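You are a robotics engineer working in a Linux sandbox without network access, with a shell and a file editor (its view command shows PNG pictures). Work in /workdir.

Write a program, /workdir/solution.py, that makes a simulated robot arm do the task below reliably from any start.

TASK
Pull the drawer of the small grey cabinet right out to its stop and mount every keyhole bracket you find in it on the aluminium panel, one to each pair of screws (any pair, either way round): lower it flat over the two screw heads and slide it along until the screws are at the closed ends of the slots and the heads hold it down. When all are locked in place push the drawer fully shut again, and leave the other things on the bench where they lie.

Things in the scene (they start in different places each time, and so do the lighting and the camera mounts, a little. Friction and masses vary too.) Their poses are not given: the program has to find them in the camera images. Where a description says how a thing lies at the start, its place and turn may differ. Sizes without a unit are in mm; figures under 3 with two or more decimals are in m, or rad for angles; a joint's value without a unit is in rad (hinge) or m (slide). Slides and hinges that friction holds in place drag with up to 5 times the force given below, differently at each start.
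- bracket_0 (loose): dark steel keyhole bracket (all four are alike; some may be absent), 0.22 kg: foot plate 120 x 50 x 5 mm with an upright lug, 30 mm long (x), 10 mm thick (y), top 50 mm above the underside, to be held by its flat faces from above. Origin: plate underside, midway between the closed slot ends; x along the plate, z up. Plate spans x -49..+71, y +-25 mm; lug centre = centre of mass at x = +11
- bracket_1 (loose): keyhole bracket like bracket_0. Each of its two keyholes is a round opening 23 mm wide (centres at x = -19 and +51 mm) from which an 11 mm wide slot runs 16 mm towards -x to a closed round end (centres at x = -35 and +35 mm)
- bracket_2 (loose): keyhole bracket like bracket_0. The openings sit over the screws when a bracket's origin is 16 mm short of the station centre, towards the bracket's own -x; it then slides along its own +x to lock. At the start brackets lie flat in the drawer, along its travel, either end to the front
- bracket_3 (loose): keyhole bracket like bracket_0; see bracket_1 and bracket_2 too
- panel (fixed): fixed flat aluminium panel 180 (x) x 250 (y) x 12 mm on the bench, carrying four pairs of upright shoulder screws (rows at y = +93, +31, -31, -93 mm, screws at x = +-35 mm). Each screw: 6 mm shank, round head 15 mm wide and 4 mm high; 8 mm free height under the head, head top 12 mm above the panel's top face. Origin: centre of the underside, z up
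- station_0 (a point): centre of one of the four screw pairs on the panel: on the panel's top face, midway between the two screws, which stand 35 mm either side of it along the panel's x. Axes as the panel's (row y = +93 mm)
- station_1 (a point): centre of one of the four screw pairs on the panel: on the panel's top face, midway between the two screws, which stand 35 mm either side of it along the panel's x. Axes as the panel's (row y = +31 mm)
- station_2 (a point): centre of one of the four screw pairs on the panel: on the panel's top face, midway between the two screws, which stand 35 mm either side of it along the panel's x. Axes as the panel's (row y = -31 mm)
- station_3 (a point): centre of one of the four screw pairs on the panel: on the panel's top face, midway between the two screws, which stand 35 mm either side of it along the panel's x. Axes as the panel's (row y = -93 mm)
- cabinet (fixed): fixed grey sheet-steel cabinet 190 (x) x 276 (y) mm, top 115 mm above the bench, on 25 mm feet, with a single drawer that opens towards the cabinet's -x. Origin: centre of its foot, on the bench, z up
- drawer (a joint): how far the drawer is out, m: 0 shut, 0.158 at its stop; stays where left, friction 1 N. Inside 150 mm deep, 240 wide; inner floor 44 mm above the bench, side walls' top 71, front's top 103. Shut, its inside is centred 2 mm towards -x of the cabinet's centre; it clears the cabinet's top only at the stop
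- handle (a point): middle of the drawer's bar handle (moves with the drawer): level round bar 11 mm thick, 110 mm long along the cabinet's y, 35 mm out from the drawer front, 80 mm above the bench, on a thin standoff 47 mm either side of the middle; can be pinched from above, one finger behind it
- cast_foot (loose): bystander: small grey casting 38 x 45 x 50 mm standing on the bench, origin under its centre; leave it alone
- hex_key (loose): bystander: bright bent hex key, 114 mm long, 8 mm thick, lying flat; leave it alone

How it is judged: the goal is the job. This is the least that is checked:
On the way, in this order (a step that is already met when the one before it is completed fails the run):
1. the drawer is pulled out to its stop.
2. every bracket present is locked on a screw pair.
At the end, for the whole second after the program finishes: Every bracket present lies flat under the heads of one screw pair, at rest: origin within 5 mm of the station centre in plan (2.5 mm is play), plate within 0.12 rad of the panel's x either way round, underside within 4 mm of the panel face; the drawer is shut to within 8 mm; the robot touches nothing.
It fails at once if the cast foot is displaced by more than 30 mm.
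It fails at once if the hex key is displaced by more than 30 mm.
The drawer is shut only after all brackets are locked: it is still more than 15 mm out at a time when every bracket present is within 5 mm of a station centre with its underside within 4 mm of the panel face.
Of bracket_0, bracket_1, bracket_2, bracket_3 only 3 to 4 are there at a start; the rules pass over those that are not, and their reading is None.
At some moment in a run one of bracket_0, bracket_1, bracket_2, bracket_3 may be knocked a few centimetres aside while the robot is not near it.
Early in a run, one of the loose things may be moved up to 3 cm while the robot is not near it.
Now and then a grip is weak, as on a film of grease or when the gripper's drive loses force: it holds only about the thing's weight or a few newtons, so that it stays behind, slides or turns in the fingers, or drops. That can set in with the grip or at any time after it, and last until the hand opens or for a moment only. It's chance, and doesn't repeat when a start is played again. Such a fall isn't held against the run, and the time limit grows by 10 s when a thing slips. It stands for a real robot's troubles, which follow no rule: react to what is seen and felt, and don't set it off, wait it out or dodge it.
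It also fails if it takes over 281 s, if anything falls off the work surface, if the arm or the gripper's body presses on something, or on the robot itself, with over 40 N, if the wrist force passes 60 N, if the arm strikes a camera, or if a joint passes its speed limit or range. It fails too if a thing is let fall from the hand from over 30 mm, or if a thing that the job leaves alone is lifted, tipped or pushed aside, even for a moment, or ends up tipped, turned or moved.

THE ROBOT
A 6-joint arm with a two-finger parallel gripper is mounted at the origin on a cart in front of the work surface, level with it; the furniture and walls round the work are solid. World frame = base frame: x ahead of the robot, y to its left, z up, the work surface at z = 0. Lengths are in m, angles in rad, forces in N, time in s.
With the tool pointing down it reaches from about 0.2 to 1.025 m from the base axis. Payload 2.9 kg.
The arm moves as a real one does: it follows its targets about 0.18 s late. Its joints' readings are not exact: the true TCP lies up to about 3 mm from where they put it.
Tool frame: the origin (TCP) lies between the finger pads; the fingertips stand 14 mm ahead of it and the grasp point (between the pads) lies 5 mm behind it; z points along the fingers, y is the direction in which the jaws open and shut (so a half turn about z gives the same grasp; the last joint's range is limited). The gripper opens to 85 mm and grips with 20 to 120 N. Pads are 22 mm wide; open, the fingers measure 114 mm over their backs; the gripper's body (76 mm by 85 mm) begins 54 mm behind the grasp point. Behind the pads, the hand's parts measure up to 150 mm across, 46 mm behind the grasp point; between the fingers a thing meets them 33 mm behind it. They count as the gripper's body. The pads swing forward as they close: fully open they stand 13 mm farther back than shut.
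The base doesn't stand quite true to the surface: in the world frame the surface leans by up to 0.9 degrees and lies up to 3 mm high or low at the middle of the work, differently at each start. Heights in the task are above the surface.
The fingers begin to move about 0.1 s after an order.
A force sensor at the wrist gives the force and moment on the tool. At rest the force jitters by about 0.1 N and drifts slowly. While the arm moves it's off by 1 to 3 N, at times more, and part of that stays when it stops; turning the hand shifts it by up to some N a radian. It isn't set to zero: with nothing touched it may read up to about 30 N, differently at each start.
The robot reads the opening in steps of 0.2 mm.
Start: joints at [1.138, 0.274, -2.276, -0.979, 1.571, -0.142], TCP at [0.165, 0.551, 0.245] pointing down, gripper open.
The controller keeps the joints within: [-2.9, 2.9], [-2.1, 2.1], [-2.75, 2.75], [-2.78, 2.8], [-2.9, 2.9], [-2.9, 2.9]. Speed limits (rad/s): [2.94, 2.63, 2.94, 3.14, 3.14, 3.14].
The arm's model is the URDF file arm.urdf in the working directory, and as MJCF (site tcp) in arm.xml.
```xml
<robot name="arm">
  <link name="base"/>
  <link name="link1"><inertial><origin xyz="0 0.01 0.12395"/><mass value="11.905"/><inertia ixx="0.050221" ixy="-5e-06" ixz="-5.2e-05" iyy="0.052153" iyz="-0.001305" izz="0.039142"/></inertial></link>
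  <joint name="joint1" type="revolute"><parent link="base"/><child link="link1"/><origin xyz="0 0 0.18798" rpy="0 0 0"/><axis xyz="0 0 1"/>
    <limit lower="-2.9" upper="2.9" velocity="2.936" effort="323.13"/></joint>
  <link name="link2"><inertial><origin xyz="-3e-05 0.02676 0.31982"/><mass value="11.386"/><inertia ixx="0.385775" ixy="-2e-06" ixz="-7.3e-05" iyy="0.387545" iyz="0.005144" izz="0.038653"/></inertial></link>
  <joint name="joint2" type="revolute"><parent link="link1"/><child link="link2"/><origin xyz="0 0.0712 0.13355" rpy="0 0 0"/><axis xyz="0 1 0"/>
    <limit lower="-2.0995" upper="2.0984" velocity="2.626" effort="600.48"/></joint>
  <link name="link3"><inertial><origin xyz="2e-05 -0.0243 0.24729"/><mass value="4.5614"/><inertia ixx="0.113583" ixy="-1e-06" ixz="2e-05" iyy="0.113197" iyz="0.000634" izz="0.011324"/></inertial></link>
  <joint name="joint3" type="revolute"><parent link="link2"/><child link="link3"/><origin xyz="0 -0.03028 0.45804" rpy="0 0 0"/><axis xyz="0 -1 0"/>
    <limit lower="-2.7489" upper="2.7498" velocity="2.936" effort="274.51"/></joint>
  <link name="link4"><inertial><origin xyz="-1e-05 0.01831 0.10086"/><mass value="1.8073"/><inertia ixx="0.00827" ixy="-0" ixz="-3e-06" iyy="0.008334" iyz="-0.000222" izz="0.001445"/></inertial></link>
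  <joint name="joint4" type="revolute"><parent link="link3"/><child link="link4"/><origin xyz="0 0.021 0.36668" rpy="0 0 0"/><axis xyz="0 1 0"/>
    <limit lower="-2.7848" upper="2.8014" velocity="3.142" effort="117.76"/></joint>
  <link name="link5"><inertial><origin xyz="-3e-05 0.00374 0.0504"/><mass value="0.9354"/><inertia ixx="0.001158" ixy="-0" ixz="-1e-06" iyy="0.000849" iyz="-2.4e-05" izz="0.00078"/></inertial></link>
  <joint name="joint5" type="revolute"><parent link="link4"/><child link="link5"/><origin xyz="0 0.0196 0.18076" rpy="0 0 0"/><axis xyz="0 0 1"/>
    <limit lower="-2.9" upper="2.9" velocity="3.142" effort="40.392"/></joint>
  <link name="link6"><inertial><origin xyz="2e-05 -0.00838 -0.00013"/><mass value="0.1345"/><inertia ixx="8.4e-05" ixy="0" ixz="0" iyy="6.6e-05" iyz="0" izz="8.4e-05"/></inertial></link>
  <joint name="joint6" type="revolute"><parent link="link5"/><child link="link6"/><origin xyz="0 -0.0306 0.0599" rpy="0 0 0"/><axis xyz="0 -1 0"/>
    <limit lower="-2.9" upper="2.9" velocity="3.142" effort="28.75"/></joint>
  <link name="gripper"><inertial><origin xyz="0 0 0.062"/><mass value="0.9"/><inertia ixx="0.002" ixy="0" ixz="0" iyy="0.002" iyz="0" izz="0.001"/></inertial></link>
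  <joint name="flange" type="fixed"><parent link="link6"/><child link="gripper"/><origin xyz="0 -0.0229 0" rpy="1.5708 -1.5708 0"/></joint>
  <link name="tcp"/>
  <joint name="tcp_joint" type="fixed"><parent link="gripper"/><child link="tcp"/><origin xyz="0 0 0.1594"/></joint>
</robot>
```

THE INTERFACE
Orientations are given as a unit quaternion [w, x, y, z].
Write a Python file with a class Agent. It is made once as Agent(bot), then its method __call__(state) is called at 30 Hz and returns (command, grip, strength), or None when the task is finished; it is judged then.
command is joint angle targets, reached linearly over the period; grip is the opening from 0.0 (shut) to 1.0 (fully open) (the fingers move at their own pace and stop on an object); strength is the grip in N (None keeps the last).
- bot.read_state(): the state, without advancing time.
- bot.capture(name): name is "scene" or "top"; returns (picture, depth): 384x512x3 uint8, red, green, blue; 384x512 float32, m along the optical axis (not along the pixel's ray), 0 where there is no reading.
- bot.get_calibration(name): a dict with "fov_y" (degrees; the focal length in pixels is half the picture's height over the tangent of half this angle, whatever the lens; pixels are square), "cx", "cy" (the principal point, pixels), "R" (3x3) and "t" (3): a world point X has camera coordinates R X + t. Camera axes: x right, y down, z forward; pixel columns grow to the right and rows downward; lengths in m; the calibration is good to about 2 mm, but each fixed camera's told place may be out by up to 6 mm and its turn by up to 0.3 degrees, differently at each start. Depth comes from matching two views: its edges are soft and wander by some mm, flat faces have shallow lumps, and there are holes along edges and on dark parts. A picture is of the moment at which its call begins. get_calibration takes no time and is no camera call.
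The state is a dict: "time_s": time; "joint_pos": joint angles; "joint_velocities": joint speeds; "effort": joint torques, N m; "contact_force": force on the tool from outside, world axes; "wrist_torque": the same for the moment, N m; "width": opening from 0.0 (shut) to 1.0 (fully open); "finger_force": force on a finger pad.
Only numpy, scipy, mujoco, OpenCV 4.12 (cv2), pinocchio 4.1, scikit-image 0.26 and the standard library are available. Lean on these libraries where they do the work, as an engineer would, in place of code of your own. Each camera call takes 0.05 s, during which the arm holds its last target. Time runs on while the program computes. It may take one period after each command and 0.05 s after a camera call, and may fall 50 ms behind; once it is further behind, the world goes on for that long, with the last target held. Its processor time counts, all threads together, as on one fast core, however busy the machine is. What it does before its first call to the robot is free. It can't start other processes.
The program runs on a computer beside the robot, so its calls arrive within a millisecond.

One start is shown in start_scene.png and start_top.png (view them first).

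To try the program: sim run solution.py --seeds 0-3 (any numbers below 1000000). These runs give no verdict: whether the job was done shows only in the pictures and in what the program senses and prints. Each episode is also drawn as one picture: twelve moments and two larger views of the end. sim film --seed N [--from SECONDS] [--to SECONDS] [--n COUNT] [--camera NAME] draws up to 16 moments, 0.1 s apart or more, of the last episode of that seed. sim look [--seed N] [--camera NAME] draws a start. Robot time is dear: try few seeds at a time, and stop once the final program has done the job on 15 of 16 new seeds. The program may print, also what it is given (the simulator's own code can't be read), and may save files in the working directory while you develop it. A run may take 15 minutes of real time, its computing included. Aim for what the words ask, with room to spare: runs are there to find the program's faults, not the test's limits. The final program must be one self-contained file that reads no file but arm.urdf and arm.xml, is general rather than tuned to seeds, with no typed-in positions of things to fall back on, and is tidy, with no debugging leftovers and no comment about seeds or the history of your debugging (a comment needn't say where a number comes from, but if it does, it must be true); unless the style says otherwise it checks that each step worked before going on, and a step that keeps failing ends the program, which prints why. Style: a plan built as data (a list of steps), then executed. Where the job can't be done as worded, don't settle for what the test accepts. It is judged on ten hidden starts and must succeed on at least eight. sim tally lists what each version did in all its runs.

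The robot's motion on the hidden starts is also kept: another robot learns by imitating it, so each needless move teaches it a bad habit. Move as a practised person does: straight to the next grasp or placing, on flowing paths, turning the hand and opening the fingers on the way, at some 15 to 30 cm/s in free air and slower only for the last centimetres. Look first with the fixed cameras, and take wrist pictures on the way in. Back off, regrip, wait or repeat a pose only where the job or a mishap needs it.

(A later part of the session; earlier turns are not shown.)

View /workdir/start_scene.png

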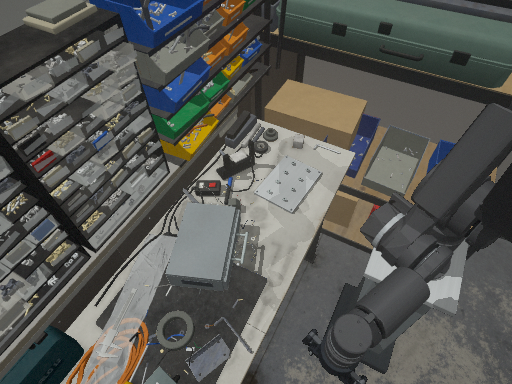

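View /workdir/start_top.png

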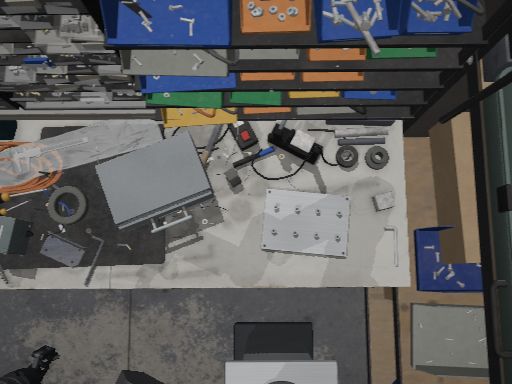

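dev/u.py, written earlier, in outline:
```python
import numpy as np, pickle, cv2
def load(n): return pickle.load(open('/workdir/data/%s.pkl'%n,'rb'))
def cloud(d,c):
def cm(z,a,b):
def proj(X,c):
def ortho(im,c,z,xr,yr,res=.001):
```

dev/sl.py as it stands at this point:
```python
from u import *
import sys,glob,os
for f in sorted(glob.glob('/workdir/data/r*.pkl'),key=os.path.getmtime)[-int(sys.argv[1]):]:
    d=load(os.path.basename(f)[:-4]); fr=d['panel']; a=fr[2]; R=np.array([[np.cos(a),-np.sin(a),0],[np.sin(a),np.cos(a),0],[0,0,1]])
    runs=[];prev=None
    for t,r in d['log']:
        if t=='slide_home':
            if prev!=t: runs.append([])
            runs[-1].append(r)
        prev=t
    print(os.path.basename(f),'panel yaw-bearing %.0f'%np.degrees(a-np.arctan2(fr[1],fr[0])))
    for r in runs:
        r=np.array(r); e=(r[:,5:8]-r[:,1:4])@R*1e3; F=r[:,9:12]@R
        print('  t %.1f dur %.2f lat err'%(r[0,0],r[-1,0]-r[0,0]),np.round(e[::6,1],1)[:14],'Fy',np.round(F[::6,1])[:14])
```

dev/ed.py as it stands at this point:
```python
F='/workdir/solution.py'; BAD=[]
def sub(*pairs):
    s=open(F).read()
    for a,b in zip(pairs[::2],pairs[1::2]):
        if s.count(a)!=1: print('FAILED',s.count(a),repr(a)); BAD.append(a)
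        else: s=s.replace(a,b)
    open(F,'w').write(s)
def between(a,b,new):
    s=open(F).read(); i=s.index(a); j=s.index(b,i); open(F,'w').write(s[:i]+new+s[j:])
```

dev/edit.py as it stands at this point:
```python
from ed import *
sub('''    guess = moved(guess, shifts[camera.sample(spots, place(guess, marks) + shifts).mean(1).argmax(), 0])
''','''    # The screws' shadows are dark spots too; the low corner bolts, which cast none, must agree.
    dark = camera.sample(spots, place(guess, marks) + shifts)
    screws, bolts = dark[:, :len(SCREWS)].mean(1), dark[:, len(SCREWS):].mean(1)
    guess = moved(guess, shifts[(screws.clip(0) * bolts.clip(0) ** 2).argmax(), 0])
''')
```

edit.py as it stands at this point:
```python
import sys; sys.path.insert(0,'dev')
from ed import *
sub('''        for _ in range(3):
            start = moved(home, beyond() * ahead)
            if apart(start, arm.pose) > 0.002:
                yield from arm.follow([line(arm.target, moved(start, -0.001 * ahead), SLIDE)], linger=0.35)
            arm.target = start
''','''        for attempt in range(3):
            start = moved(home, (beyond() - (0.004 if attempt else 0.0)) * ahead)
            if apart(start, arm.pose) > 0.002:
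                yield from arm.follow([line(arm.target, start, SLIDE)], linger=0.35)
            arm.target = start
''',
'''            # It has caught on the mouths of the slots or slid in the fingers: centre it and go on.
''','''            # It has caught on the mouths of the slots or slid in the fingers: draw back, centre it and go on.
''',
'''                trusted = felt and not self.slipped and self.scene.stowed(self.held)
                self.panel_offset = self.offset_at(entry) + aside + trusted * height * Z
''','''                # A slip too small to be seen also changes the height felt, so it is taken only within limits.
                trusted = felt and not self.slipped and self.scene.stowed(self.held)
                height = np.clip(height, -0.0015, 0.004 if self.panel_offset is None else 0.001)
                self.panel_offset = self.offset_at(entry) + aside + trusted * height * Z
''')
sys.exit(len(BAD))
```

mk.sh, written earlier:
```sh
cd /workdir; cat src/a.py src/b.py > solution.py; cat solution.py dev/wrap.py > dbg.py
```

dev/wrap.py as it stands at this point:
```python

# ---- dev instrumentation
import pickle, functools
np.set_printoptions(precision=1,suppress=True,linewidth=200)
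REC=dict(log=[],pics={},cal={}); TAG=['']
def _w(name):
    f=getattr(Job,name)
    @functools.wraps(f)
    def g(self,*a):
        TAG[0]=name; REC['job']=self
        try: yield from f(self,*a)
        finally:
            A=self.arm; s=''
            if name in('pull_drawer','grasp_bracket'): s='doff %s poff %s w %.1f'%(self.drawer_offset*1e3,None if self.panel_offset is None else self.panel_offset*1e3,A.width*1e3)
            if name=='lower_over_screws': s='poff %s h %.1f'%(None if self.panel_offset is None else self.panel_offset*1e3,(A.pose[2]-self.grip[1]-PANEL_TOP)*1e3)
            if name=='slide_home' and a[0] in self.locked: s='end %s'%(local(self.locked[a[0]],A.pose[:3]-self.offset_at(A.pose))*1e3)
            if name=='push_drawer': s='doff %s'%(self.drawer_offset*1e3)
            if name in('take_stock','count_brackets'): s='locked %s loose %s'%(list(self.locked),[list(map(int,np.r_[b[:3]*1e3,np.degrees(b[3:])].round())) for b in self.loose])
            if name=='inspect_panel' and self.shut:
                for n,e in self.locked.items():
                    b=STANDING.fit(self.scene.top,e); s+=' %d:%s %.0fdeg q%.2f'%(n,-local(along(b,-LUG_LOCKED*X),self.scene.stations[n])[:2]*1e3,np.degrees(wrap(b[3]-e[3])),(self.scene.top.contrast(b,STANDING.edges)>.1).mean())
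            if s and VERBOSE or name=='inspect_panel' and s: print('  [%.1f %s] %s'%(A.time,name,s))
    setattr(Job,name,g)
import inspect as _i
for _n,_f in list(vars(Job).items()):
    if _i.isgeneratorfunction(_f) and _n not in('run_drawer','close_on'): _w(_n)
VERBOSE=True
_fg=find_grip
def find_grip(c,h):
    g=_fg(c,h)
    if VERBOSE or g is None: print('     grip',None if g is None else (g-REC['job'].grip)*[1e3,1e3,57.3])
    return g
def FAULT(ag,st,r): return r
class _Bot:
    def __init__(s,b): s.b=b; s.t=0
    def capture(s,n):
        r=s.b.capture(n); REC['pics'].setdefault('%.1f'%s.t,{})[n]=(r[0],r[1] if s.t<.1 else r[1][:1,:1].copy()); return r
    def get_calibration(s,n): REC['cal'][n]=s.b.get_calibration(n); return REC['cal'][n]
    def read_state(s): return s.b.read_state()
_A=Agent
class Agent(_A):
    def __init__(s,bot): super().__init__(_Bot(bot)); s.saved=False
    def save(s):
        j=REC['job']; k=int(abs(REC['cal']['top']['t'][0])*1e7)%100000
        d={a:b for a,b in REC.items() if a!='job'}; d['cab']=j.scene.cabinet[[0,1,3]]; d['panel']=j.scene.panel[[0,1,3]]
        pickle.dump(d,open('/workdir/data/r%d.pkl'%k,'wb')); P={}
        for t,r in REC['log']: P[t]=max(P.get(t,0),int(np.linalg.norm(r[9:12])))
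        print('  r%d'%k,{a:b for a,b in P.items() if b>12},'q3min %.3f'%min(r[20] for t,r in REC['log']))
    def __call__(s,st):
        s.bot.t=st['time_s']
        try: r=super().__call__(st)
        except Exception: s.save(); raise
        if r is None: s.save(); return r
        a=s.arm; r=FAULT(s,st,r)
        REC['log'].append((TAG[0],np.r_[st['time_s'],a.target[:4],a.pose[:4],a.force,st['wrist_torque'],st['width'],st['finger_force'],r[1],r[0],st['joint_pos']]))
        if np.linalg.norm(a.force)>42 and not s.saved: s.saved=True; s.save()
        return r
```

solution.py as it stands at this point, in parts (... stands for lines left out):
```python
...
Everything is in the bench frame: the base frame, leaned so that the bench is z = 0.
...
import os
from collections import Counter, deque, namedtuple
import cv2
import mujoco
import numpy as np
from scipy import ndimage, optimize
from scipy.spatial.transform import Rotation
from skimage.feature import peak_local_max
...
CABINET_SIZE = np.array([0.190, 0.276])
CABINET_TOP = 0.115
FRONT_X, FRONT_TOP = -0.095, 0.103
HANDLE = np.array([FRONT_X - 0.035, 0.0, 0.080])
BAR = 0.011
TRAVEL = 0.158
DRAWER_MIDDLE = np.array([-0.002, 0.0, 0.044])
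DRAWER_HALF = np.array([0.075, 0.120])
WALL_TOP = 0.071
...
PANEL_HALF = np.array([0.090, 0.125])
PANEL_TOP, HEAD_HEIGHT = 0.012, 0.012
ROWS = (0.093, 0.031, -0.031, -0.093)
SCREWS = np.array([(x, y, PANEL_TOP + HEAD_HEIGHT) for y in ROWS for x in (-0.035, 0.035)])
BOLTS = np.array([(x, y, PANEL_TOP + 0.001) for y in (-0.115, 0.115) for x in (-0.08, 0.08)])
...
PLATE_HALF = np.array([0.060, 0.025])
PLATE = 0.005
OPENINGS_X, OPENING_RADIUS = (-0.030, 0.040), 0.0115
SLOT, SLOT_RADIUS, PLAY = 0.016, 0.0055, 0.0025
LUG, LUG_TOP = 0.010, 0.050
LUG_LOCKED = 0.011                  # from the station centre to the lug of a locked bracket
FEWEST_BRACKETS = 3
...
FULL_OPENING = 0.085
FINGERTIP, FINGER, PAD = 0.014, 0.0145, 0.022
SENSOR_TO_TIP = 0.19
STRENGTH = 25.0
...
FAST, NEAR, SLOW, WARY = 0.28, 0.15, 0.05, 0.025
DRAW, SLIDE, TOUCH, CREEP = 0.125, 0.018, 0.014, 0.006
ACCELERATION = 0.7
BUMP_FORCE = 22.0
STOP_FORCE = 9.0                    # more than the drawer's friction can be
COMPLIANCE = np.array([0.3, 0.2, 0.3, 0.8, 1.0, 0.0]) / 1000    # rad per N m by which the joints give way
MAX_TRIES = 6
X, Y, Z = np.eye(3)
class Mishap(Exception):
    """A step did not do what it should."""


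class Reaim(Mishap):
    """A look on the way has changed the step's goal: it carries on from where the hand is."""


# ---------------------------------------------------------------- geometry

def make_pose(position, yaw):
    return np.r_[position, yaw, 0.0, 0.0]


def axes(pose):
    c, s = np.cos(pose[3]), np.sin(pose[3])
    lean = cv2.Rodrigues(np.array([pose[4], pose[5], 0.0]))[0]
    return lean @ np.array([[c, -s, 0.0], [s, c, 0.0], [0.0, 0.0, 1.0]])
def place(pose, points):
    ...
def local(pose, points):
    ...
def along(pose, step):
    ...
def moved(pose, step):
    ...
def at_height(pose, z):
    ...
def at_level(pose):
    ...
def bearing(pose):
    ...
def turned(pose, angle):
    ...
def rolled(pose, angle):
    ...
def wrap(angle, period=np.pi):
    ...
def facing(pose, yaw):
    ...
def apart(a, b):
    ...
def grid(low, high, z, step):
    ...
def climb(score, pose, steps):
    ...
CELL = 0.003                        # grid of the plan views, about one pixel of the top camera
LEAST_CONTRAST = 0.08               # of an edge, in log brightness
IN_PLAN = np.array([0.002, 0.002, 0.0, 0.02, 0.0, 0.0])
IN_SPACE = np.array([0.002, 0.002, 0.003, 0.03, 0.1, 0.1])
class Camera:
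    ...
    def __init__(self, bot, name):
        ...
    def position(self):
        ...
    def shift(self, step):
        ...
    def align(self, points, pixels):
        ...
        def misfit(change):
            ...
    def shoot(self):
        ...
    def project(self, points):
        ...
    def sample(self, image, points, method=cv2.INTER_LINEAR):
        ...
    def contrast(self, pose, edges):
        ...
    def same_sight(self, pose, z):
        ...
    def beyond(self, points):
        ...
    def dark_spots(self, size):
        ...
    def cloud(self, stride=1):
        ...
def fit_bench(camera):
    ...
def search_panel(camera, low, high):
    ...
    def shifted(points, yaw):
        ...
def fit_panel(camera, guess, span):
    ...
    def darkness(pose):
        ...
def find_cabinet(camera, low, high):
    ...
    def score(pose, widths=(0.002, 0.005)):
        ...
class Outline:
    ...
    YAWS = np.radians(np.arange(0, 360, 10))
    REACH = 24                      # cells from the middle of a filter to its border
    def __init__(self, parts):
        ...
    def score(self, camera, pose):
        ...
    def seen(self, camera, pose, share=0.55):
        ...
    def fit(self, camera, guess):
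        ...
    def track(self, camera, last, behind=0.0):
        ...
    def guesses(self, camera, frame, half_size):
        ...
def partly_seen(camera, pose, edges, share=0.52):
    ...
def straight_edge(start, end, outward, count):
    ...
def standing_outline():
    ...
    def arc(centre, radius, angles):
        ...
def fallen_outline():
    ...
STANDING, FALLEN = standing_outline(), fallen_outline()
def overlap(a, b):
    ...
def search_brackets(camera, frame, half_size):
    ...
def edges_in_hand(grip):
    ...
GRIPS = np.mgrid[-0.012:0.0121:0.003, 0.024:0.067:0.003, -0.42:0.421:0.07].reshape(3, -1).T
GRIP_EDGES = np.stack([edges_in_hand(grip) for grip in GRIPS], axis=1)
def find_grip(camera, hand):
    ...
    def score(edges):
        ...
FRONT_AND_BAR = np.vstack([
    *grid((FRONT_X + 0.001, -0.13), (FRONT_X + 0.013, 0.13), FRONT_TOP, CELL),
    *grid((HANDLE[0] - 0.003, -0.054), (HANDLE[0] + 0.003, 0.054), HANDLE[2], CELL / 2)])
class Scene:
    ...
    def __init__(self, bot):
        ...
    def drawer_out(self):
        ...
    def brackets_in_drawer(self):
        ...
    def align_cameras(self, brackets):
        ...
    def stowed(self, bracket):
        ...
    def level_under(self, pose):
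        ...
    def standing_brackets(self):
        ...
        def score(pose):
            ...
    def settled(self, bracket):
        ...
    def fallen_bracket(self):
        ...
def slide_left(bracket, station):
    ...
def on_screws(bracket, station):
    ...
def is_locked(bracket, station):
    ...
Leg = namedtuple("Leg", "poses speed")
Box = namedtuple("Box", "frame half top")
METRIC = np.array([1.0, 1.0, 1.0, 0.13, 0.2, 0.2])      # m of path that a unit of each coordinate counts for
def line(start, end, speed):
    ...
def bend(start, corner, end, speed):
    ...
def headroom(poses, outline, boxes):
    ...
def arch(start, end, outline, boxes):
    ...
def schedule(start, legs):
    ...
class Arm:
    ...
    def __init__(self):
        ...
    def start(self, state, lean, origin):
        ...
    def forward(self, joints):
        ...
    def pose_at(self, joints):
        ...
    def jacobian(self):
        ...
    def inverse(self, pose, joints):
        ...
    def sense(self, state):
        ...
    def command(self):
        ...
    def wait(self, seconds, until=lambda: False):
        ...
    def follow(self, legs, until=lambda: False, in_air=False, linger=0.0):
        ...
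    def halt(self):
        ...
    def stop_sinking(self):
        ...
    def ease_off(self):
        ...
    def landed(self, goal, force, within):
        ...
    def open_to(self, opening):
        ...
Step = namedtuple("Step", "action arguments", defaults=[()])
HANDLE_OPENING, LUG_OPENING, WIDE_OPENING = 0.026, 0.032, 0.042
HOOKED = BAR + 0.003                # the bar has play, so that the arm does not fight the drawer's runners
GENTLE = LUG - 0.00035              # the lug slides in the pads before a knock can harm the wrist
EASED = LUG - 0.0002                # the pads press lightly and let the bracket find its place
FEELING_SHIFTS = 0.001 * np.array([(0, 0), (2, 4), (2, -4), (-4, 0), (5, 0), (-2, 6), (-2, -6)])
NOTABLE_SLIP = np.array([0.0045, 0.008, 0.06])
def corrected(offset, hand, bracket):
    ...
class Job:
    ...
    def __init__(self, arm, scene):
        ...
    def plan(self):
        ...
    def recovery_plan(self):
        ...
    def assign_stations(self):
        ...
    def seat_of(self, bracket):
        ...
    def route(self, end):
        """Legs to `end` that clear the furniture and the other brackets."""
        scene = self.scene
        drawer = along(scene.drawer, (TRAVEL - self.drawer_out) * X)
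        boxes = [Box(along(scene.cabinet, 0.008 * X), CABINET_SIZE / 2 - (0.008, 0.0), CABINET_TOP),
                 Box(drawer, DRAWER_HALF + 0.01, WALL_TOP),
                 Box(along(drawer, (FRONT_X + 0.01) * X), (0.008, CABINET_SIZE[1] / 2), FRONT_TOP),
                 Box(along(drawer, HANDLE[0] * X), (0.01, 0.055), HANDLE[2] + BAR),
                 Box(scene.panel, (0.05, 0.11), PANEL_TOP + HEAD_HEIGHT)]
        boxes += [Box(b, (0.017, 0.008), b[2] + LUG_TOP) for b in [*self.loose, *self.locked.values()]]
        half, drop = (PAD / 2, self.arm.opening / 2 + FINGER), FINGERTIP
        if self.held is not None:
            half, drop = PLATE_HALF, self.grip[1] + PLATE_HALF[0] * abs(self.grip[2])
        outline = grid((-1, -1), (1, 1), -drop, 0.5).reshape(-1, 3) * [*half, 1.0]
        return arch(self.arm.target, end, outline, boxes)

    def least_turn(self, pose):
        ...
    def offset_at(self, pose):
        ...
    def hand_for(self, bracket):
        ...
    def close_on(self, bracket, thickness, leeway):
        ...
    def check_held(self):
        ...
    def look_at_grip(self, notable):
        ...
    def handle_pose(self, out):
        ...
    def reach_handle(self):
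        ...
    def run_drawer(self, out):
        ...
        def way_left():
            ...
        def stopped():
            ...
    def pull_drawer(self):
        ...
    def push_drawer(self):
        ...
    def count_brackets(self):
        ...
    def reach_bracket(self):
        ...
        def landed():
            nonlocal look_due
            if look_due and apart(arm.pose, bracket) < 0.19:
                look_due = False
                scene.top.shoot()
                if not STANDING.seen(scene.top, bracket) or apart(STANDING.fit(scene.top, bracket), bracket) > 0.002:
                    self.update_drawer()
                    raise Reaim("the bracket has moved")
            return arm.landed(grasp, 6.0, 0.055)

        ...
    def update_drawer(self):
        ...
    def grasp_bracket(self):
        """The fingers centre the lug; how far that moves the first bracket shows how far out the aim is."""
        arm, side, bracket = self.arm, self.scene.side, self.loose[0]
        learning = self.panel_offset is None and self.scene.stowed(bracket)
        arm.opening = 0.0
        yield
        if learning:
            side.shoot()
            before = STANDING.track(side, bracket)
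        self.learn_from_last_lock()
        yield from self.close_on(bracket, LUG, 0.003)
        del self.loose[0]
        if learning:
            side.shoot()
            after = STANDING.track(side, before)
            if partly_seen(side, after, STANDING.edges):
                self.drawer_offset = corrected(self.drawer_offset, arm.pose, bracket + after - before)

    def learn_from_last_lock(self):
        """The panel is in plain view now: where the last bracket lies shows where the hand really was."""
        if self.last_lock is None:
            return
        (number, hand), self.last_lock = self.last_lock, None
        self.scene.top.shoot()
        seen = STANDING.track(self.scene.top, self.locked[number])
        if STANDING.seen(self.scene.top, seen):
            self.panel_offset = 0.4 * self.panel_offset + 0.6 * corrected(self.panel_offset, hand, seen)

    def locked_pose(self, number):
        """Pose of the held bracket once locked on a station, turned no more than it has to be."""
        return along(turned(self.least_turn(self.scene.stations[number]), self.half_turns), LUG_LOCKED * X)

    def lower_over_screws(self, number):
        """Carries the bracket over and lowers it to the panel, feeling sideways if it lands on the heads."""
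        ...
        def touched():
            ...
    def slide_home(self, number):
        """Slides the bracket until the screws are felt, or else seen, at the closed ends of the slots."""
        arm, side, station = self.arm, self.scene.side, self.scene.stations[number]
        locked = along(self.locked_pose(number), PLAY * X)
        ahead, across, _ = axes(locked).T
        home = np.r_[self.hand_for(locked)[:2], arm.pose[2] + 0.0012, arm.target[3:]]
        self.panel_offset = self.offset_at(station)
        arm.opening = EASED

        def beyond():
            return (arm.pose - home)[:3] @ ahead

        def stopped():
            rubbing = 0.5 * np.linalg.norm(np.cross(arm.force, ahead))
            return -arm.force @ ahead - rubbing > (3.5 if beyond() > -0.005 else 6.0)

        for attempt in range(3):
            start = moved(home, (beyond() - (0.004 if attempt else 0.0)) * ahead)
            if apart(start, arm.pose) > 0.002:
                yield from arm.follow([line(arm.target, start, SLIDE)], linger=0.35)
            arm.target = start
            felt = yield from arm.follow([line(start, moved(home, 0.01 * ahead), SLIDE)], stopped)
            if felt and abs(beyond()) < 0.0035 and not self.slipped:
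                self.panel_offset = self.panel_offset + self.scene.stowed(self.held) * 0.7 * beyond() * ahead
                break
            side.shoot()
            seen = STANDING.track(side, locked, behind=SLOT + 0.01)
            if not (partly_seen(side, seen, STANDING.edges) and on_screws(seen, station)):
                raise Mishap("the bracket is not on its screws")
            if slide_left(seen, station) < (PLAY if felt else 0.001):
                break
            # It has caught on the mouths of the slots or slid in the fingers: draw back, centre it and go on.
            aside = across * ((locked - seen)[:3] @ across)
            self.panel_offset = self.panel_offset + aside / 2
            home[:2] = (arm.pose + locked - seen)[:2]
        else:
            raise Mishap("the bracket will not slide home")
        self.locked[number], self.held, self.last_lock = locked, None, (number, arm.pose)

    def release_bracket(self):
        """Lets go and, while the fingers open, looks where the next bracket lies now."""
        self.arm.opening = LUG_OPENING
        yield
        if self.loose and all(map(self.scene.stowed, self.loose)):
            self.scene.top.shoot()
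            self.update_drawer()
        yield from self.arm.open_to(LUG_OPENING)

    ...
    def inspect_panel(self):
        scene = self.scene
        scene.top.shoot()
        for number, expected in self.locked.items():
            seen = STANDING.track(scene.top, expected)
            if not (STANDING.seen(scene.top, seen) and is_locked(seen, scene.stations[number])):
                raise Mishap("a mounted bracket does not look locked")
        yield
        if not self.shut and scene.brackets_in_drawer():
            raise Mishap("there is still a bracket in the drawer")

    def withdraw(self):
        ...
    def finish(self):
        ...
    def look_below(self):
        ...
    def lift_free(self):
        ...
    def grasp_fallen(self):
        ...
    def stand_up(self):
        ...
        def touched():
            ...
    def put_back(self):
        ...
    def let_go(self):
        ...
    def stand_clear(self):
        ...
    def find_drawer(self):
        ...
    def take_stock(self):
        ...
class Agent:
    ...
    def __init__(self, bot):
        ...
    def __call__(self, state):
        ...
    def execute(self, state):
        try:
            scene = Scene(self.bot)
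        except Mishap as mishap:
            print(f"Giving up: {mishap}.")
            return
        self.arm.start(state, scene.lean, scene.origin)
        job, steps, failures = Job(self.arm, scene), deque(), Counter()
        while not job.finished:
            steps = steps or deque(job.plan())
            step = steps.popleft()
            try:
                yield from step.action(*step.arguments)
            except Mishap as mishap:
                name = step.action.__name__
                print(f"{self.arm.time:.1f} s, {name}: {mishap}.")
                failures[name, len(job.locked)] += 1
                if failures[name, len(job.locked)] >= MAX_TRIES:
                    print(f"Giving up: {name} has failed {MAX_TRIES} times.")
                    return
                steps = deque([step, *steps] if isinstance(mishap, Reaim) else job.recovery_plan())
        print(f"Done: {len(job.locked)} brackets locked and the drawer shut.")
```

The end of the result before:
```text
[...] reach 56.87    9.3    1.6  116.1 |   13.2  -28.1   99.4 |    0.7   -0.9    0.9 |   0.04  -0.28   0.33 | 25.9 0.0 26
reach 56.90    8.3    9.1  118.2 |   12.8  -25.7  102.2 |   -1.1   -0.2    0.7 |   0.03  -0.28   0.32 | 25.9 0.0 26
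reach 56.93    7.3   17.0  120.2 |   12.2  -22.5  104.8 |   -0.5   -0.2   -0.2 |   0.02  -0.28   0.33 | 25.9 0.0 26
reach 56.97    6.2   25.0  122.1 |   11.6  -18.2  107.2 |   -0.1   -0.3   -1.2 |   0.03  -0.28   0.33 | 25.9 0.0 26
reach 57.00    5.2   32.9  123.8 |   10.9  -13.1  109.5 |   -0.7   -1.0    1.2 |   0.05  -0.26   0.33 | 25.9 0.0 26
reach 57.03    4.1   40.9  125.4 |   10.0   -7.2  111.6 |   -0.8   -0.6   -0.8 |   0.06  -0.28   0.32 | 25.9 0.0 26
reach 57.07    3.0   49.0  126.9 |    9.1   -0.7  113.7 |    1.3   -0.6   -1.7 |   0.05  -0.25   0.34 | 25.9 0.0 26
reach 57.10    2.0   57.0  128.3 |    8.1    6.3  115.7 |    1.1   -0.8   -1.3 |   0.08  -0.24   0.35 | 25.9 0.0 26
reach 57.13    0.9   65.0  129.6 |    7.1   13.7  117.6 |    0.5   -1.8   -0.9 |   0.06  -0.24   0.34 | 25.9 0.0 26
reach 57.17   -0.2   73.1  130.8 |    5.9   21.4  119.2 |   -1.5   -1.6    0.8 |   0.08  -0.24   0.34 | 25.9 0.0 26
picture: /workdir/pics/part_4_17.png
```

```bash
cd /workdir && cat > dev/sl.py <<'E'
from u import *
import sys,glob,os
np.set_printoptions(linewidth=220,suppress=True)
for f in sorted(glob.glob('/workdir/data/r*.pkl'),key=os.path.getmtime)[-int(sys.argv[1]):]:
    d=load(os.path.basename(f)[:-4]); fr=d['panel']; a=fr[2]; R=np.array([[np.cos(a),-np.sin(a),0],[np.sin(a),np.cos(a),0],[0,0,1]])
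    runs=[];prev=None
    for t,r in d['log']:
        if t in('slide_home','release_bracket'):
            if prev!=t and t=='slide_home': runs.append([])
            runs[-1].append(r)
        prev=t
    print(os.path.basename(f),'panel yaw %.1f'%np.degrees(a))
    for r in runs:
        r=np.array(r); F=r[:,9:12]@R
        print('  t %.1f'%(r[0,0]),'Fz',np.round(F[::3,2]).astype(int)[:15],'Fx',np.round(F[::3,0]).astype(int)[:15],'pad %.0f peak %.0f'%(r[8:,16].max(),np.linalg.norm(F,axis=1).max()))
E
python3 dev/sl.py 6
```

```text
r7734.pkl panel yaw 10.5
  t 12.6 Fz [ 9 18 18  2  0  0  0  0  0  0  0 -7 -2  3] Fx [-1 -1 -2  0  0  0  0  0  0  0  0  2  6  0] pad 7 peak 19
  t 20.9 Fz [ 4 27 18  1  0 -1  0 -1 -6  0  0  0  0  2  2] Fx [ 0 -4 -1  0  0  0  0  0  2  1  0  0  2 -2  0] pad 7 peak 28
  t 29.9 Fz [12 16 11 18 11  8 14 16 14 10 11 13 11  5  1] Fx [ -3  -3  -2  -3  -3  -2  -3  -8  -6  -2  -3  -3 -12 -12   0] pad 8 peak 19
r13843.pkl panel yaw -14.3
  t 12.9 Fz [13 23 21  4  0  0  0 -1  0  0  0  1  1  2] Fx [-2 -1  0  1  0  0  0  0  0  0  0  3 -2  0] pad 8 peak 23
  t 21.3 Fz [17 24 14 30 18 15 22 21 18 19 20 21  2  2] Fx [ -4  -5  -3  -6  -4  -3  -5  -4  -3  -3  -4 -14   2   0] pad 13 peak 31
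  t 32.2 Fz [15 25 24  1  0  0  0  0  0  0  0  0  2  2] Fx [-2 -5 -4  0  0  0  0  0  0  0  0  2 -2  0] pad 9 peak 29
  t 40.5 Fz [ 8 21 10 23 22 12 10 18 16 12 15 15 14  2] Fx [ -2  -4  -2  -5  -4  -2  -2  -4  -3  -3  -3  -3 -13   0] pad 10 peak 24
r35012.pkl panel yaw -2.4
  t 14.7 Fz [15 17 16  3  0  0  1  0  0  0 -1 -7 -5  2  1] Fx [-2 -1  0  0  1  0  0  0  0  0  0  1  5  0  0] pad 8 peak 18
  t 23.9 Fz [ 5 16  3 18 18  6  9  8  9  9  9  9 11  2] Fx [ -1  -3   0  -3  -4  -1  -1  -1  -1  -1  -1  -1 -10   0] pad 9 peak 18
  t 32.6 Fz [ 4 22 21  2  0  0  0  0  0 -6 -1 -2  1] Fx [-1 -4 -4  0  1 -1  0  0  0  1  0  7  0] pad 8 peak 23
  t 41.0 Fz [17 12  2 17 13  5  7  6  2  0 -1  0 -1  2] Fx [ -3  -2   0  -3  -2  -1  -1  -1  -1   0   0  -2 -10   0] pad 8 peak 19
r10963.pkl panel yaw 5.6
  t 12.4 Fz [22 19 18  1  0  0  0 -2  0  0  0  1  1  2] Fx [-5  1  1  0  1  0  0  0  1  0  0  3 -2  0] pad 8 peak 22
  t 20.4 Fz [10 21 20 24 15 13 18 23 18 16 17 17  2  2] Fx [-2 -4 -4 -5 -3 -3 -4 -9 -5 -4 -4 -4  2  0] pad 12 peak 26
  t 28.8 Fz [18 16 13 20 11 10 16 13 12 14 14 13 11  2] Fx [ -4  -4  -3  -5  -3  -3  -3  -3  -3  -3  -3  -3 -12   0] pad 9 peak 21
r41582.pkl panel yaw 14.9
  t 12.6 Fz [20 17 16 15  0 -1  1 -1  0 -1  0 -1  2  2] Fx [-3 -1 -1  2  0  0  1  0  0  1  1  2  0  0] pad 8 peak 20
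  t 23.8 Fz [ 21  23  22   2   0   0   0  -1 -10  -1  -1   0   0   2] Fx [-3 -2 -1  0  0  0  1  0  2  1  0  0  4  0] pad 9 peak 25
  t 32.5 Fz [18 16 11 20 12  9 15 18 15 15 11 13 14 11  2] Fx [ -3  -3  -2  -4  -3  -2  -3  -8 -10  -5  -2  -3  -4 -12  -1] pad 9 peak 20
r76641.pkl panel yaw 6.7
  t 12.6 Fz [16 19 17  4  0  0  0  0  0  0  0 -6  2  1] Fx [-3 -2  0  0  1  1  0  0  0  0  0  5  0  1] pad 8 peak 20
  t 21.3 Fz [21 18 16 23 15 12 18 20 17 13 17 17 13  2] Fx [ -4  -3  -2  -4  -3  -3  -4  -8  -4  -3  -4  -4 -13   0] pad 11 peak 26
  t 29.9 Fz [15 23 22  0  0  0  1  0  0 -1  0  0  1] Fx [-2 -1 -2  0  0  0  0  1  0  1  1  4  0] pad 8 peak 23
  t 42.7 Fz [19 15 11 19 10  8 19 17  9 11 14 13  7  2] Fx [ -4  -3  -2  -3  -2  -2  -7  -7  -2  -3  -3 -12 -13  -1] pad 10 peak 22
  t 52.5 Fz [-1  0 -2 -2 20 20 15 14 16 17 12 13 15 13 14] Fx [ 0  0  0  0 -1  0 -1  0  0 -3 -2 -3 -3 -3 -4] pad 30 peak 62
```

```bash
cd /workdir && cat > edit.py <<'E'
import sys; sys.path.insert(0,'dev')
from ed import *
sub('''        home = np.r_[self.hand_for(locked)[:2], arm.pose[2] + 0.0012, arm.target[3:]]
''','''        home = np.r_[at_height(self.hand_for(locked), arm.pose[2] + 0.0012)[:4], arm.target[4:]]
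''',
'''            rubbing = 0.5 * np.linalg.norm(np.cross(arm.force, ahead))
''','''            rubbing = min(0.5 * np.linalg.norm(np.cross(arm.force, ahead)), 10.0)
''',
'''            if apart(start, arm.pose) > 0.002:
''','''            if apart(start, arm.pose) > 0.002 or abs(start[3] - arm.target[3]) > 0.01:
''')
sys.exit(len(BAD))
E
python3 edit.py && sh dev/mk.sh && sim run dbg.py --seeds 17 | tail -14; python3 dev/sl.py 1; python3 -m pyflakes solution.py 2>/dev/null; python3 - <<'E'
import re,ast
s=open('/workdir/solution.py').read()
names=set(re.findall(r'\b[A-Za-z_][A-Za-z_0-9]*\b',s))
t=ast.parse(s)
defs=[n.name for n in ast.walk(t) if isinstance(n,(ast.FunctionDef,ast.ClassDef))]+[n.id for n in ast.walk(t) if isinstance(n,ast.Name) and isinstance(n.ctx,ast.Store)]+[n.attr for n in ast.walk(t) if isinstance(n,ast.Attribute) and isinstance(n.ctx,ast.Store)]
print([d for d in set(defs) if len(re.findall(r'\b%s\b'%d,s))<2], max(map(len,s.splitlines())))
E
```

```text
      [34.5 grasp_bracket] doff [-0.2 -0.1  0. ] poff [ 1.1 -0.4  2. ] w 9.3
         grip [-0.8 -1.9  0.3]
      [38.2 lower_over_screws] poff [ 1.1 -0.4  1.9] h 1.9
      [39.3 slide_home] end [ 0.  -1.8 43.5]
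    42.3 s, inspect_panel: a mounted bracket does not look locked.
      [44.4 take_stock] locked [0, 3, 1] loose [[472, -100, 12, 12, 0, 0]]
      [48.0 grasp_bracket] doff [-0.2 -0.1  0. ] poff [ 1.2 -0.4  1.9] w 9.5
      [50.5 slide_home] end [-1.1 -1.8 37.6]
      [56.4 push_drawer] doff [0.5 0.1 0. ]
      [57.4 inspect_panel]  0:[ 0.8 -2.1] 0deg q0.93 3:[2.1 0.3] 0deg q0.89 1:[ 2.1 -0.3] -0deg q0.91 2:[ 0.2 -2. ] -0deg q0.93
    Done: 4 brackets locked and the drawer shut.
      r76641 {'pull_drawer': 14, 'count_brackets': 23, 'slide_home': 23, 'release_bracket': 20, 'push_drawer': 21} q3min -2.704
seed 17 drawn, picture: /workdir/pics/film_48_17.png
1 run
r76641.pkl panel yaw 6.7
  t 12.6 Fz [15 19 16  6  0  1  0  0 -1  0  0 -7  2  2] Fx [-2 -1  1  0  1  1  0  0  0  0  0  5  0  0] pad 8 peak 20
  t 21.1 Fz [19 16 11 21 14  9 16 18 19 14 13 15 16  2] Fx [ -3  -2  -2  -3  -2  -1  -3 -10 -10  -3  -3  -4 -13   0] pad 10 peak 23
  t 29.8 Fz [20 22 19  0  0  0  0  0  0 -1  0  0  1] Fx [-4 -3  0  0  0  0  0  0  1  0  0  4  0] pad 8 peak 23
  t 38.2 Fz [18 14 15 19  8  9 17 17 12  8 13 13 12  2  2] Fx [ -3  -2  -3  -4  -2  -2  -5 -10  -4  -2  -3  -3 -13  -1   0] pad 9 peak 22
  t 48.0 Fz [ 0  0 -2 -2 -2 -2 14 16 16 17 17 16 16 14 13] Fx [ 0  0  0  0  0  0  1  0  0  0  0  0  0 -1 -2] pad 12 peak 22
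['__call__'] 118
```

```bash
cd /workdir && cp solution.py dev/final_a.py && sim run solution.py --seeds 100-103
```

```text
seed 100: ran (58.02 s, 0.25 s of it while the program computed)
  peaks (forces smoothed over 0.04 s; joint_speed as a share of its limit): {'wrist_N': 24.28, 'joint_speed': 0.47}
  printed:
    41.9 s, inspect_panel: a mounted bracket does not look locked.
    Done: 4 brackets locked and the drawer shut.
seed 101: ran (47.14 s, 0.09 s of it while the program computed)
  peaks (forces smoothed over 0.04 s; joint_speed as a share of its limit): {'wrist_N': 24.33, 'joint_speed': 0.53}
  printed:
    Done: 4 brackets locked and the drawer shut.
seed 102: ran (49.9 s, 0.12 s of it while the program computed)
  peaks (forces smoothed over 0.04 s; joint_speed as a share of its limit): {'wrist_N': 22.41, 'joint_speed': 0.49}
  printed:
    Done: 4 brackets locked and the drawer shut.
seed 103: ran (38.17 s, 0.08 s of it while the program computed)
  peaks (forces smoothed over 0.04 s; joint_speed as a share of its limit): {'wrist_N': 24.08, 'joint_speed': 0.52}
  printed:
    Done: 3 brackets locked and the drawer shut.
seed 100 drawn, picture: /workdir/pics/film_52_100.png
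seed 101 drawn, picture: /workdir/pics/film_52_101.png
seed 102 drawn, picture: /workdir/pics/film_52_102.png
seed 103 drawn, picture: /workdir/pics/film_52_103.png
4 run
```

View /workdir/pics/film_52_100.png

```bash
cd /workdir && python3 -c "
import cv2;print(cv2.imread('pics/film_52_100.png').shape)"; sim film --seed 100 --from 14 --to 44 --n 12 --camera top
```

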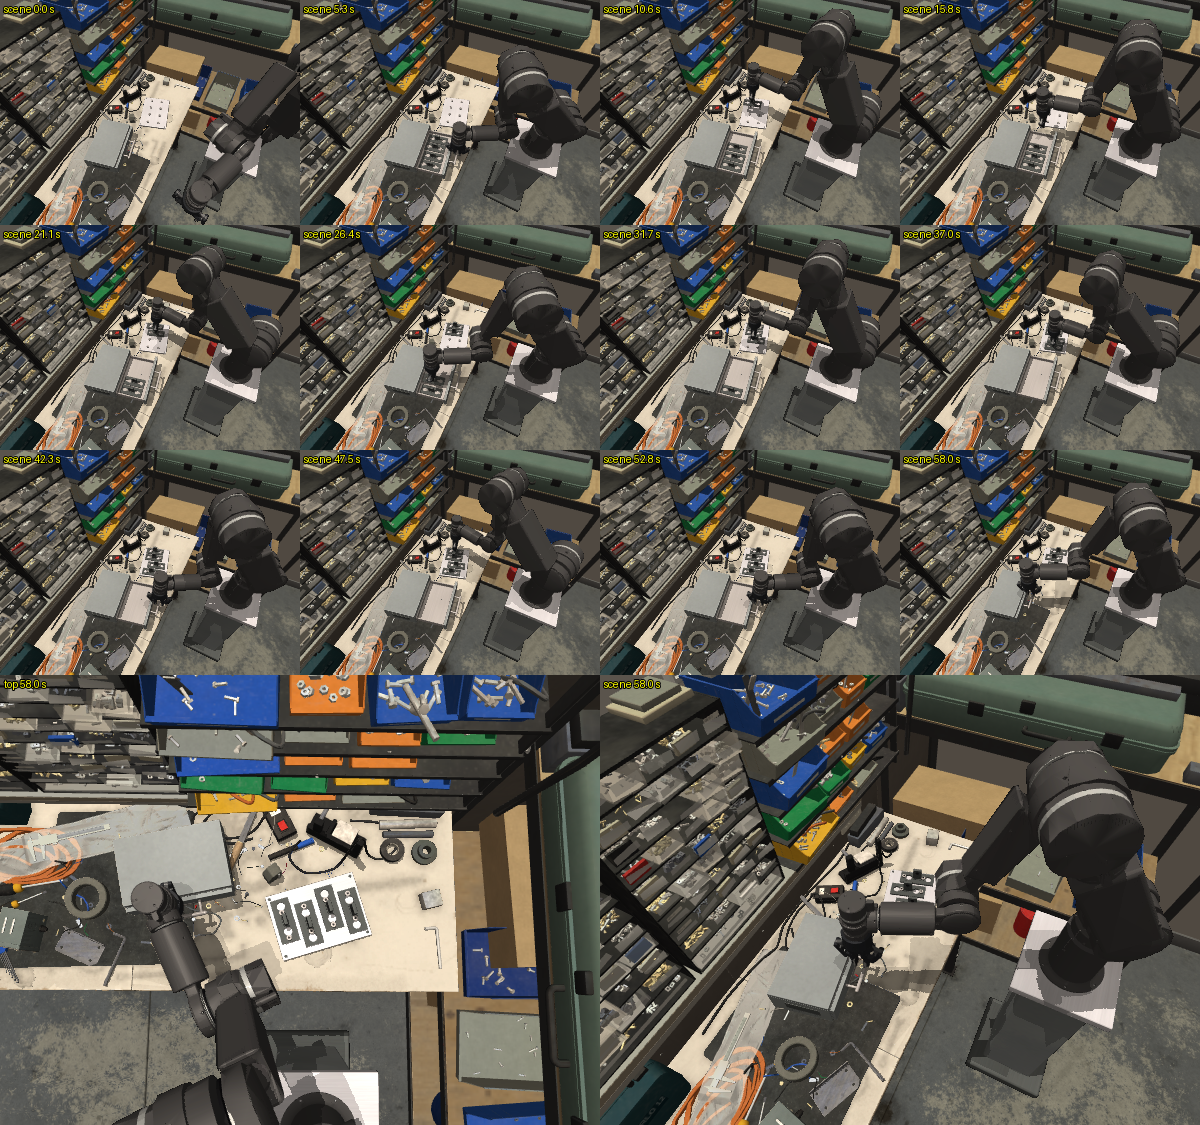

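```text
(1125, 1200, 3)
picture: /workdir/pics/part_5_100.png
```

View /workdir/pics/part_5_100.png

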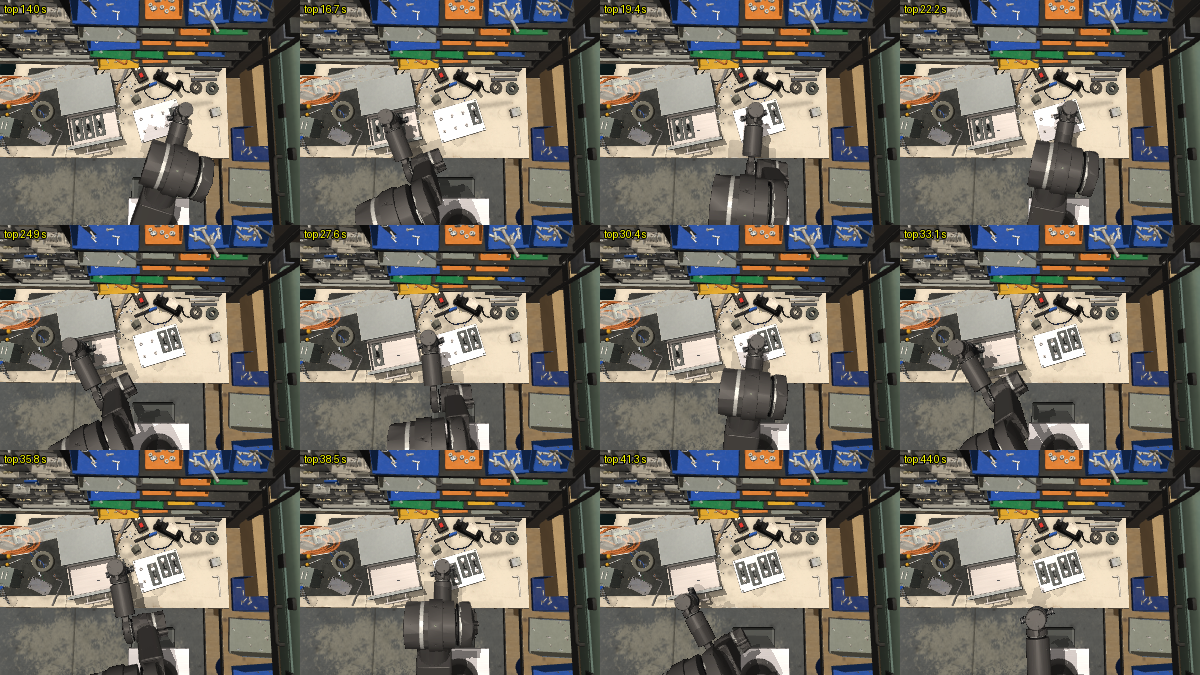

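```bash
cd /workdir && python3 -c "
import cv2,numpy as np
im=cv2.imread('pics/part_5_100.png')
o=[]
for k in (1,4,7,10,11):
    r,c=divmod(k,4); o.append(cv2.resize(im[r*225+92:r*225+147,c*300+130:c*300+190],None,fx=5,fy=5,interpolation=cv2.INTER_CUBIC))
cv2.imwrite('pics/a.png',np.hstack(o))"
```

View /workdir/pics/a.png

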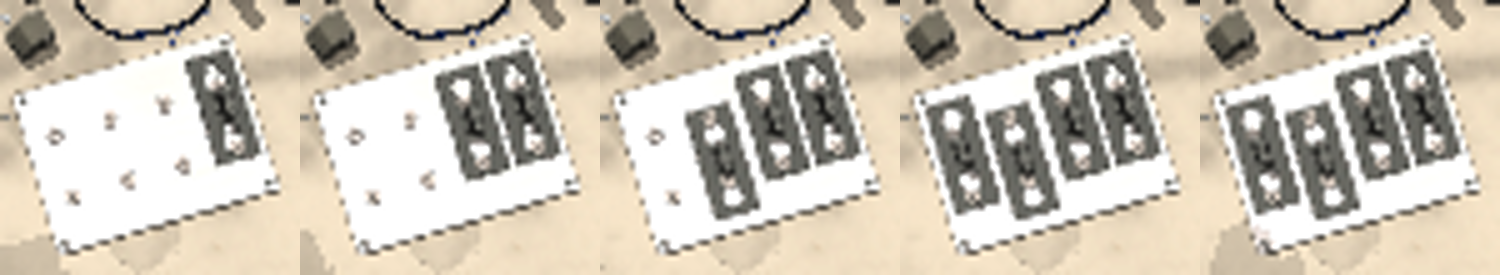

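```bash
cd /workdir && sim film --seed 100 --from 14.6 --to 16.8 --n 12 --camera top; python3 -c "
import cv2,numpy as np,glob,os
f=max(glob.glob('pics/part_*_100.png'),key=os.path.getmtime)
im=cv2.imread(f)
o=[]
for k in range(12):
    r,c=divmod(k,4); o.append(cv2.resize(im[r*225+92:r*225+147,c*300+130:c*300+190],None,fx=5,fy=5,interpolation=cv2.INTER_CUBIC))
cv2.imwrite('pics/a.png',np.vstack([np.hstack(o[i:i+4]) for i in (0,4,8)]))"
```

View /workdir/pics/a.png

```text
picture: /workdir/pics/part_6_100.png
```

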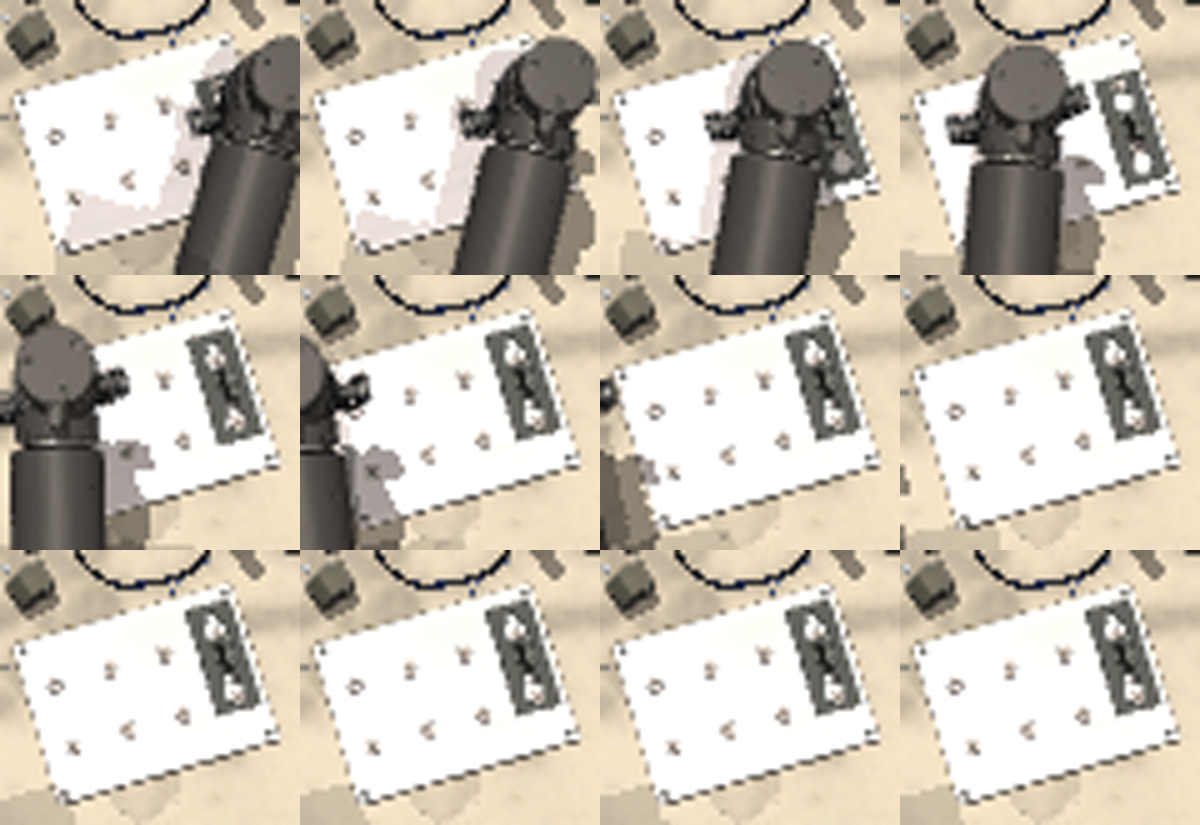

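```bash
cd /workdir && cat > edit.py <<'E'
import sys; sys.path.insert(0,'dev')
from ed import *
between('    def learn_from_last_lock(self):','    def locked_pose(','''    def review_panel(self):
        """Notes where the mounted brackets lie now, and returns whether all are seen on their screws.

        Where the last of them lies also shows where the hand really was as it let go.
        """
        top, stations = self.scene.top, self.scene.stations
        top.shoot()
        poses = {n: STANDING.track(top, b, behind=SLOT + 0.01) for n, b in self.locked.items()}
        seen = {n: b for n, b in poses.items() if STANDING.seen(top, b) and on_screws(b, stations[n])}
        self.locked.update(seen)
        (number, hand), self.last_lock = self.last_lock or (None, None), None
        if number in seen and is_locked(seen[number], stations[number]):
            self.panel_offset = 0.4 * self.panel_offset + 0.6 * corrected(self.panel_offset, hand, seen[number])
        return len(seen) == len(poses)

    def check_locks(self):
        """A mounted bracket that was last seen back along its slots is the next to be dealt with."""
        undone = [n for n, bracket in self.locked.items() if not is_locked(bracket, self.scene.stations[n])]
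        if undone:
            self.loose[:0] = map(self.locked.pop, undone)
            raise Replan("a mounted bracket is not at the ends of its slots")

''')
sub('''        self.learn_from_last_lock()
''','''        if self.locked and self.scene.stowed(bracket):
            self.review_panel()
''',
'''            self.update_drawer()
        yield from self.arm.open_to(LUG_OPENING)
''','''            self.update_drawer()
        yield from self.arm.open_to(LUG_OPENING)
        self.check_locks()
''',
'''        scene = self.scene
        scene.top.shoot()
        for number, expected in self.locked.items():
            seen = STANDING.track(scene.top, expected)
            if not (STANDING.seen(scene.top, seen) and is_locked(seen, scene.stations[number])):
                raise Mishap("a mounted bracket does not look locked")
        yield
        if not self.shut and scene.brackets_in_drawer():
''','''        if not self.review_panel():
            raise Mishap("a mounted bracket is not to be seen on its screws")
        self.check_locks()
        yield
        if not self.shut and self.scene.brackets_in_drawer():
''',
'''

# ---------------------------------------------------------------- geometry
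''','''

class Replan(Mishap):
    """A look has shown more to do, and where: the list is built anew without standing clear."""


# ---------------------------------------------------------------- geometry
''',
'''                steps = deque([step, *steps] if isinstance(mishap, Reaim) else job.recovery_plan())
''','''                if isinstance(mishap, Reaim):
                    steps.appendleft(step)
                else:
                    steps = deque(job.plan() if isinstance(mishap, Replan) else job.recovery_plan())
''')
sys.exit(len(BAD))
E
python3 edit.py && sed -i "s/np.degrees(wrap(b\[3\]-e\[3\]))/np.degrees(wrap(b[3]-self.scene.stations[n][3]))/" dev/wrap.py && sh dev/mk.sh && sim run dbg.py --seeds 100,102
```

```text
seed 100: ran (51.57 s)
  peaks (forces smoothed over 0.04 s; joint_speed as a share of its limit): {'wrist_N': 24.3, 'joint_speed': 0.47}
  printed:
      [5.7 pull_drawer] doff [3.1 0.7 0. ] poff None w 14.0
      [5.9 count_brackets] locked [] loose [[542, 254, 44, 191, 0, 0], [531, 308, 44, 12, 0, 0], [514, 364, 44, 192, 0, 0], [503, 419, 44, 11, 0, 0]]
      [8.7 grasp_bracket] doff [1.4 9.3 0. ] poff None w 9.3
         grip [ 1.1  3.8 -0.4]
      [12.5 lower_over_screws] poff [1.4 9.3 0.2] h 0.2
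      [13.7 slide_home] end [-0.2  1.4 44.9]
      [17.4 grasp_bracket] doff [1.4 9.3 0. ] poff [1.8 9.4 0.2] w 9.5
         grip [-1.4  5.7  0.1]
      [20.9 lower_over_screws] poff [1.8 9.4 1.2] h 3.0
      [22.1 slide_home] end [ 0.  -3.1 38.7]
    22.3 s, release_bracket: a mounted bracket is not at the ends of its slots.
      [25.0 grasp_bracket] doff [1.4 9.3 0. ] poff [1.9 9.4 1.2] w 9.5
      [26.8 slide_home] end [ 0.7  0.8 38.3]
      [30.7 grasp_bracket] doff [1.4 9.3 0. ] poff [2.1 8.6 1.2] w 9.5
         grip [ 2.7 -0.4  1.4]
      [34.3 lower_over_screws] poff [ 2.1  8.6 -0.1] h -0.1
      [35.4 slide_home] end [-0.  -0.2 38.8]
      [39.0 grasp_bracket] doff [1.4 9.3 0. ] poff [ 2.1  8.7 -0.1] w 9.3
         grip [-2.1  1.6 -0. ]
      [42.5 lower_over_screws] poff [ 2.1  8.7 -0.2] h -0.2
      [43.7 slide_home] end [ 0.1 -2.4 43.1]
      [49.3 push_drawer] doff [1.9 9.4 0. ]
      [50.2 inspect_panel]  2:[ 0.1 -2. ] 0deg q0.96 3:[ 1.9 -0.7] 0deg q0.87 1:[ 2.1 -0.1] 0deg q0.88 0:[ 0.2 -2.4] 0deg q0.92
    Done: 4 brackets locked and the drawer shut.
      r73735 {'count_brackets': 22, 'grasp_bracket': 14, 'slide_home': 24, 'release_bracket': 20, 'push_drawer': 19} q3min -2.567
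seed 102: ran (49.86 s, 0.07 s of it while the program computed)
  peaks (forces smoothed over 0.04 s; joint_speed as a share of its limit): {'wrist_N': 22.79, 'joint_speed': 0.49}
  printed:
      [6.3 pull_drawer] doff [-4.5 -1.2  0. ] poff None w 14.0
      [6.4 count_brackets] locked [] loose [[526, 255, 44, 193, 0, 0], [511, 311, 44, 16, 0, 0], [495, 368, 44, 197, 0, 0], [482, 423, 44, 14, 0, 0]]
      [9.2 grasp_bracket] doff [-4.3 -2.1  0. ] poff None w 9.3
         grip [1.5 3.  1.3]
      [13.1 lower_over_screws] poff [-4.3 -2.1  4. ] h 4.4
      [14.3 slide_home] end [ 0.1 -0.  47.1]
      [18.4 grasp_bracket] doff [-4.3 -2.1  0. ] poff [-4.6 -1.8  4. ] w 9.5
         grip [-0.8 -1.2 -0.2]
      [22.5 lower_over_screws] poff [-4.6 -1.8  4.1] h 4.1
      [23.6 slide_home] end [ 0.1 -0.5 37. ]
      [27.7 grasp_bracket] doff [-4.3 -2.1  0. ] poff [-4.5 -1.6  4.1] w 9.5
         grip [ 1.1 -1.   0.9]
      [31.7 lower_over_screws] poff [-4.5 -1.6  3.7] h 3.7
      [32.8 slide_home] end [-0.   0.1 39.5]
      [36.7 grasp_bracket] doff [-4.3 -2.1  0. ] poff [-4.4 -1.7  3.7] w 9.3
         grip [-0.4 -0.9 -0.2]
      [40.7 lower_over_screws] poff [-4.4 -1.7  3.4] h 3.4
      [41.8 slide_home] end [-0.1 -2.2 43.8]
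      [47.6 push_drawer] doff [-3.6 -1.9  0. ]
      [48.5 inspect_panel]  3:[2.  0.7] -0deg q0.90 2:[ 0.  -0.8] 0deg q0.94 1:[ 2.1 -0.1] -0deg q0.89 0:[-0.1 -1.9] -0deg q0.95
    Done: 4 brackets locked and the drawer shut.
      r92036 {'count_brackets': 20, 'slide_home': 25, 'release_bracket': 20, 'push_drawer': 23} q3min -2.724
seed 100 drawn, picture: /workdir/pics/film_54_100.png
seed 102 drawn, picture: /workdir/pics/film_54_102.png
2 run
```

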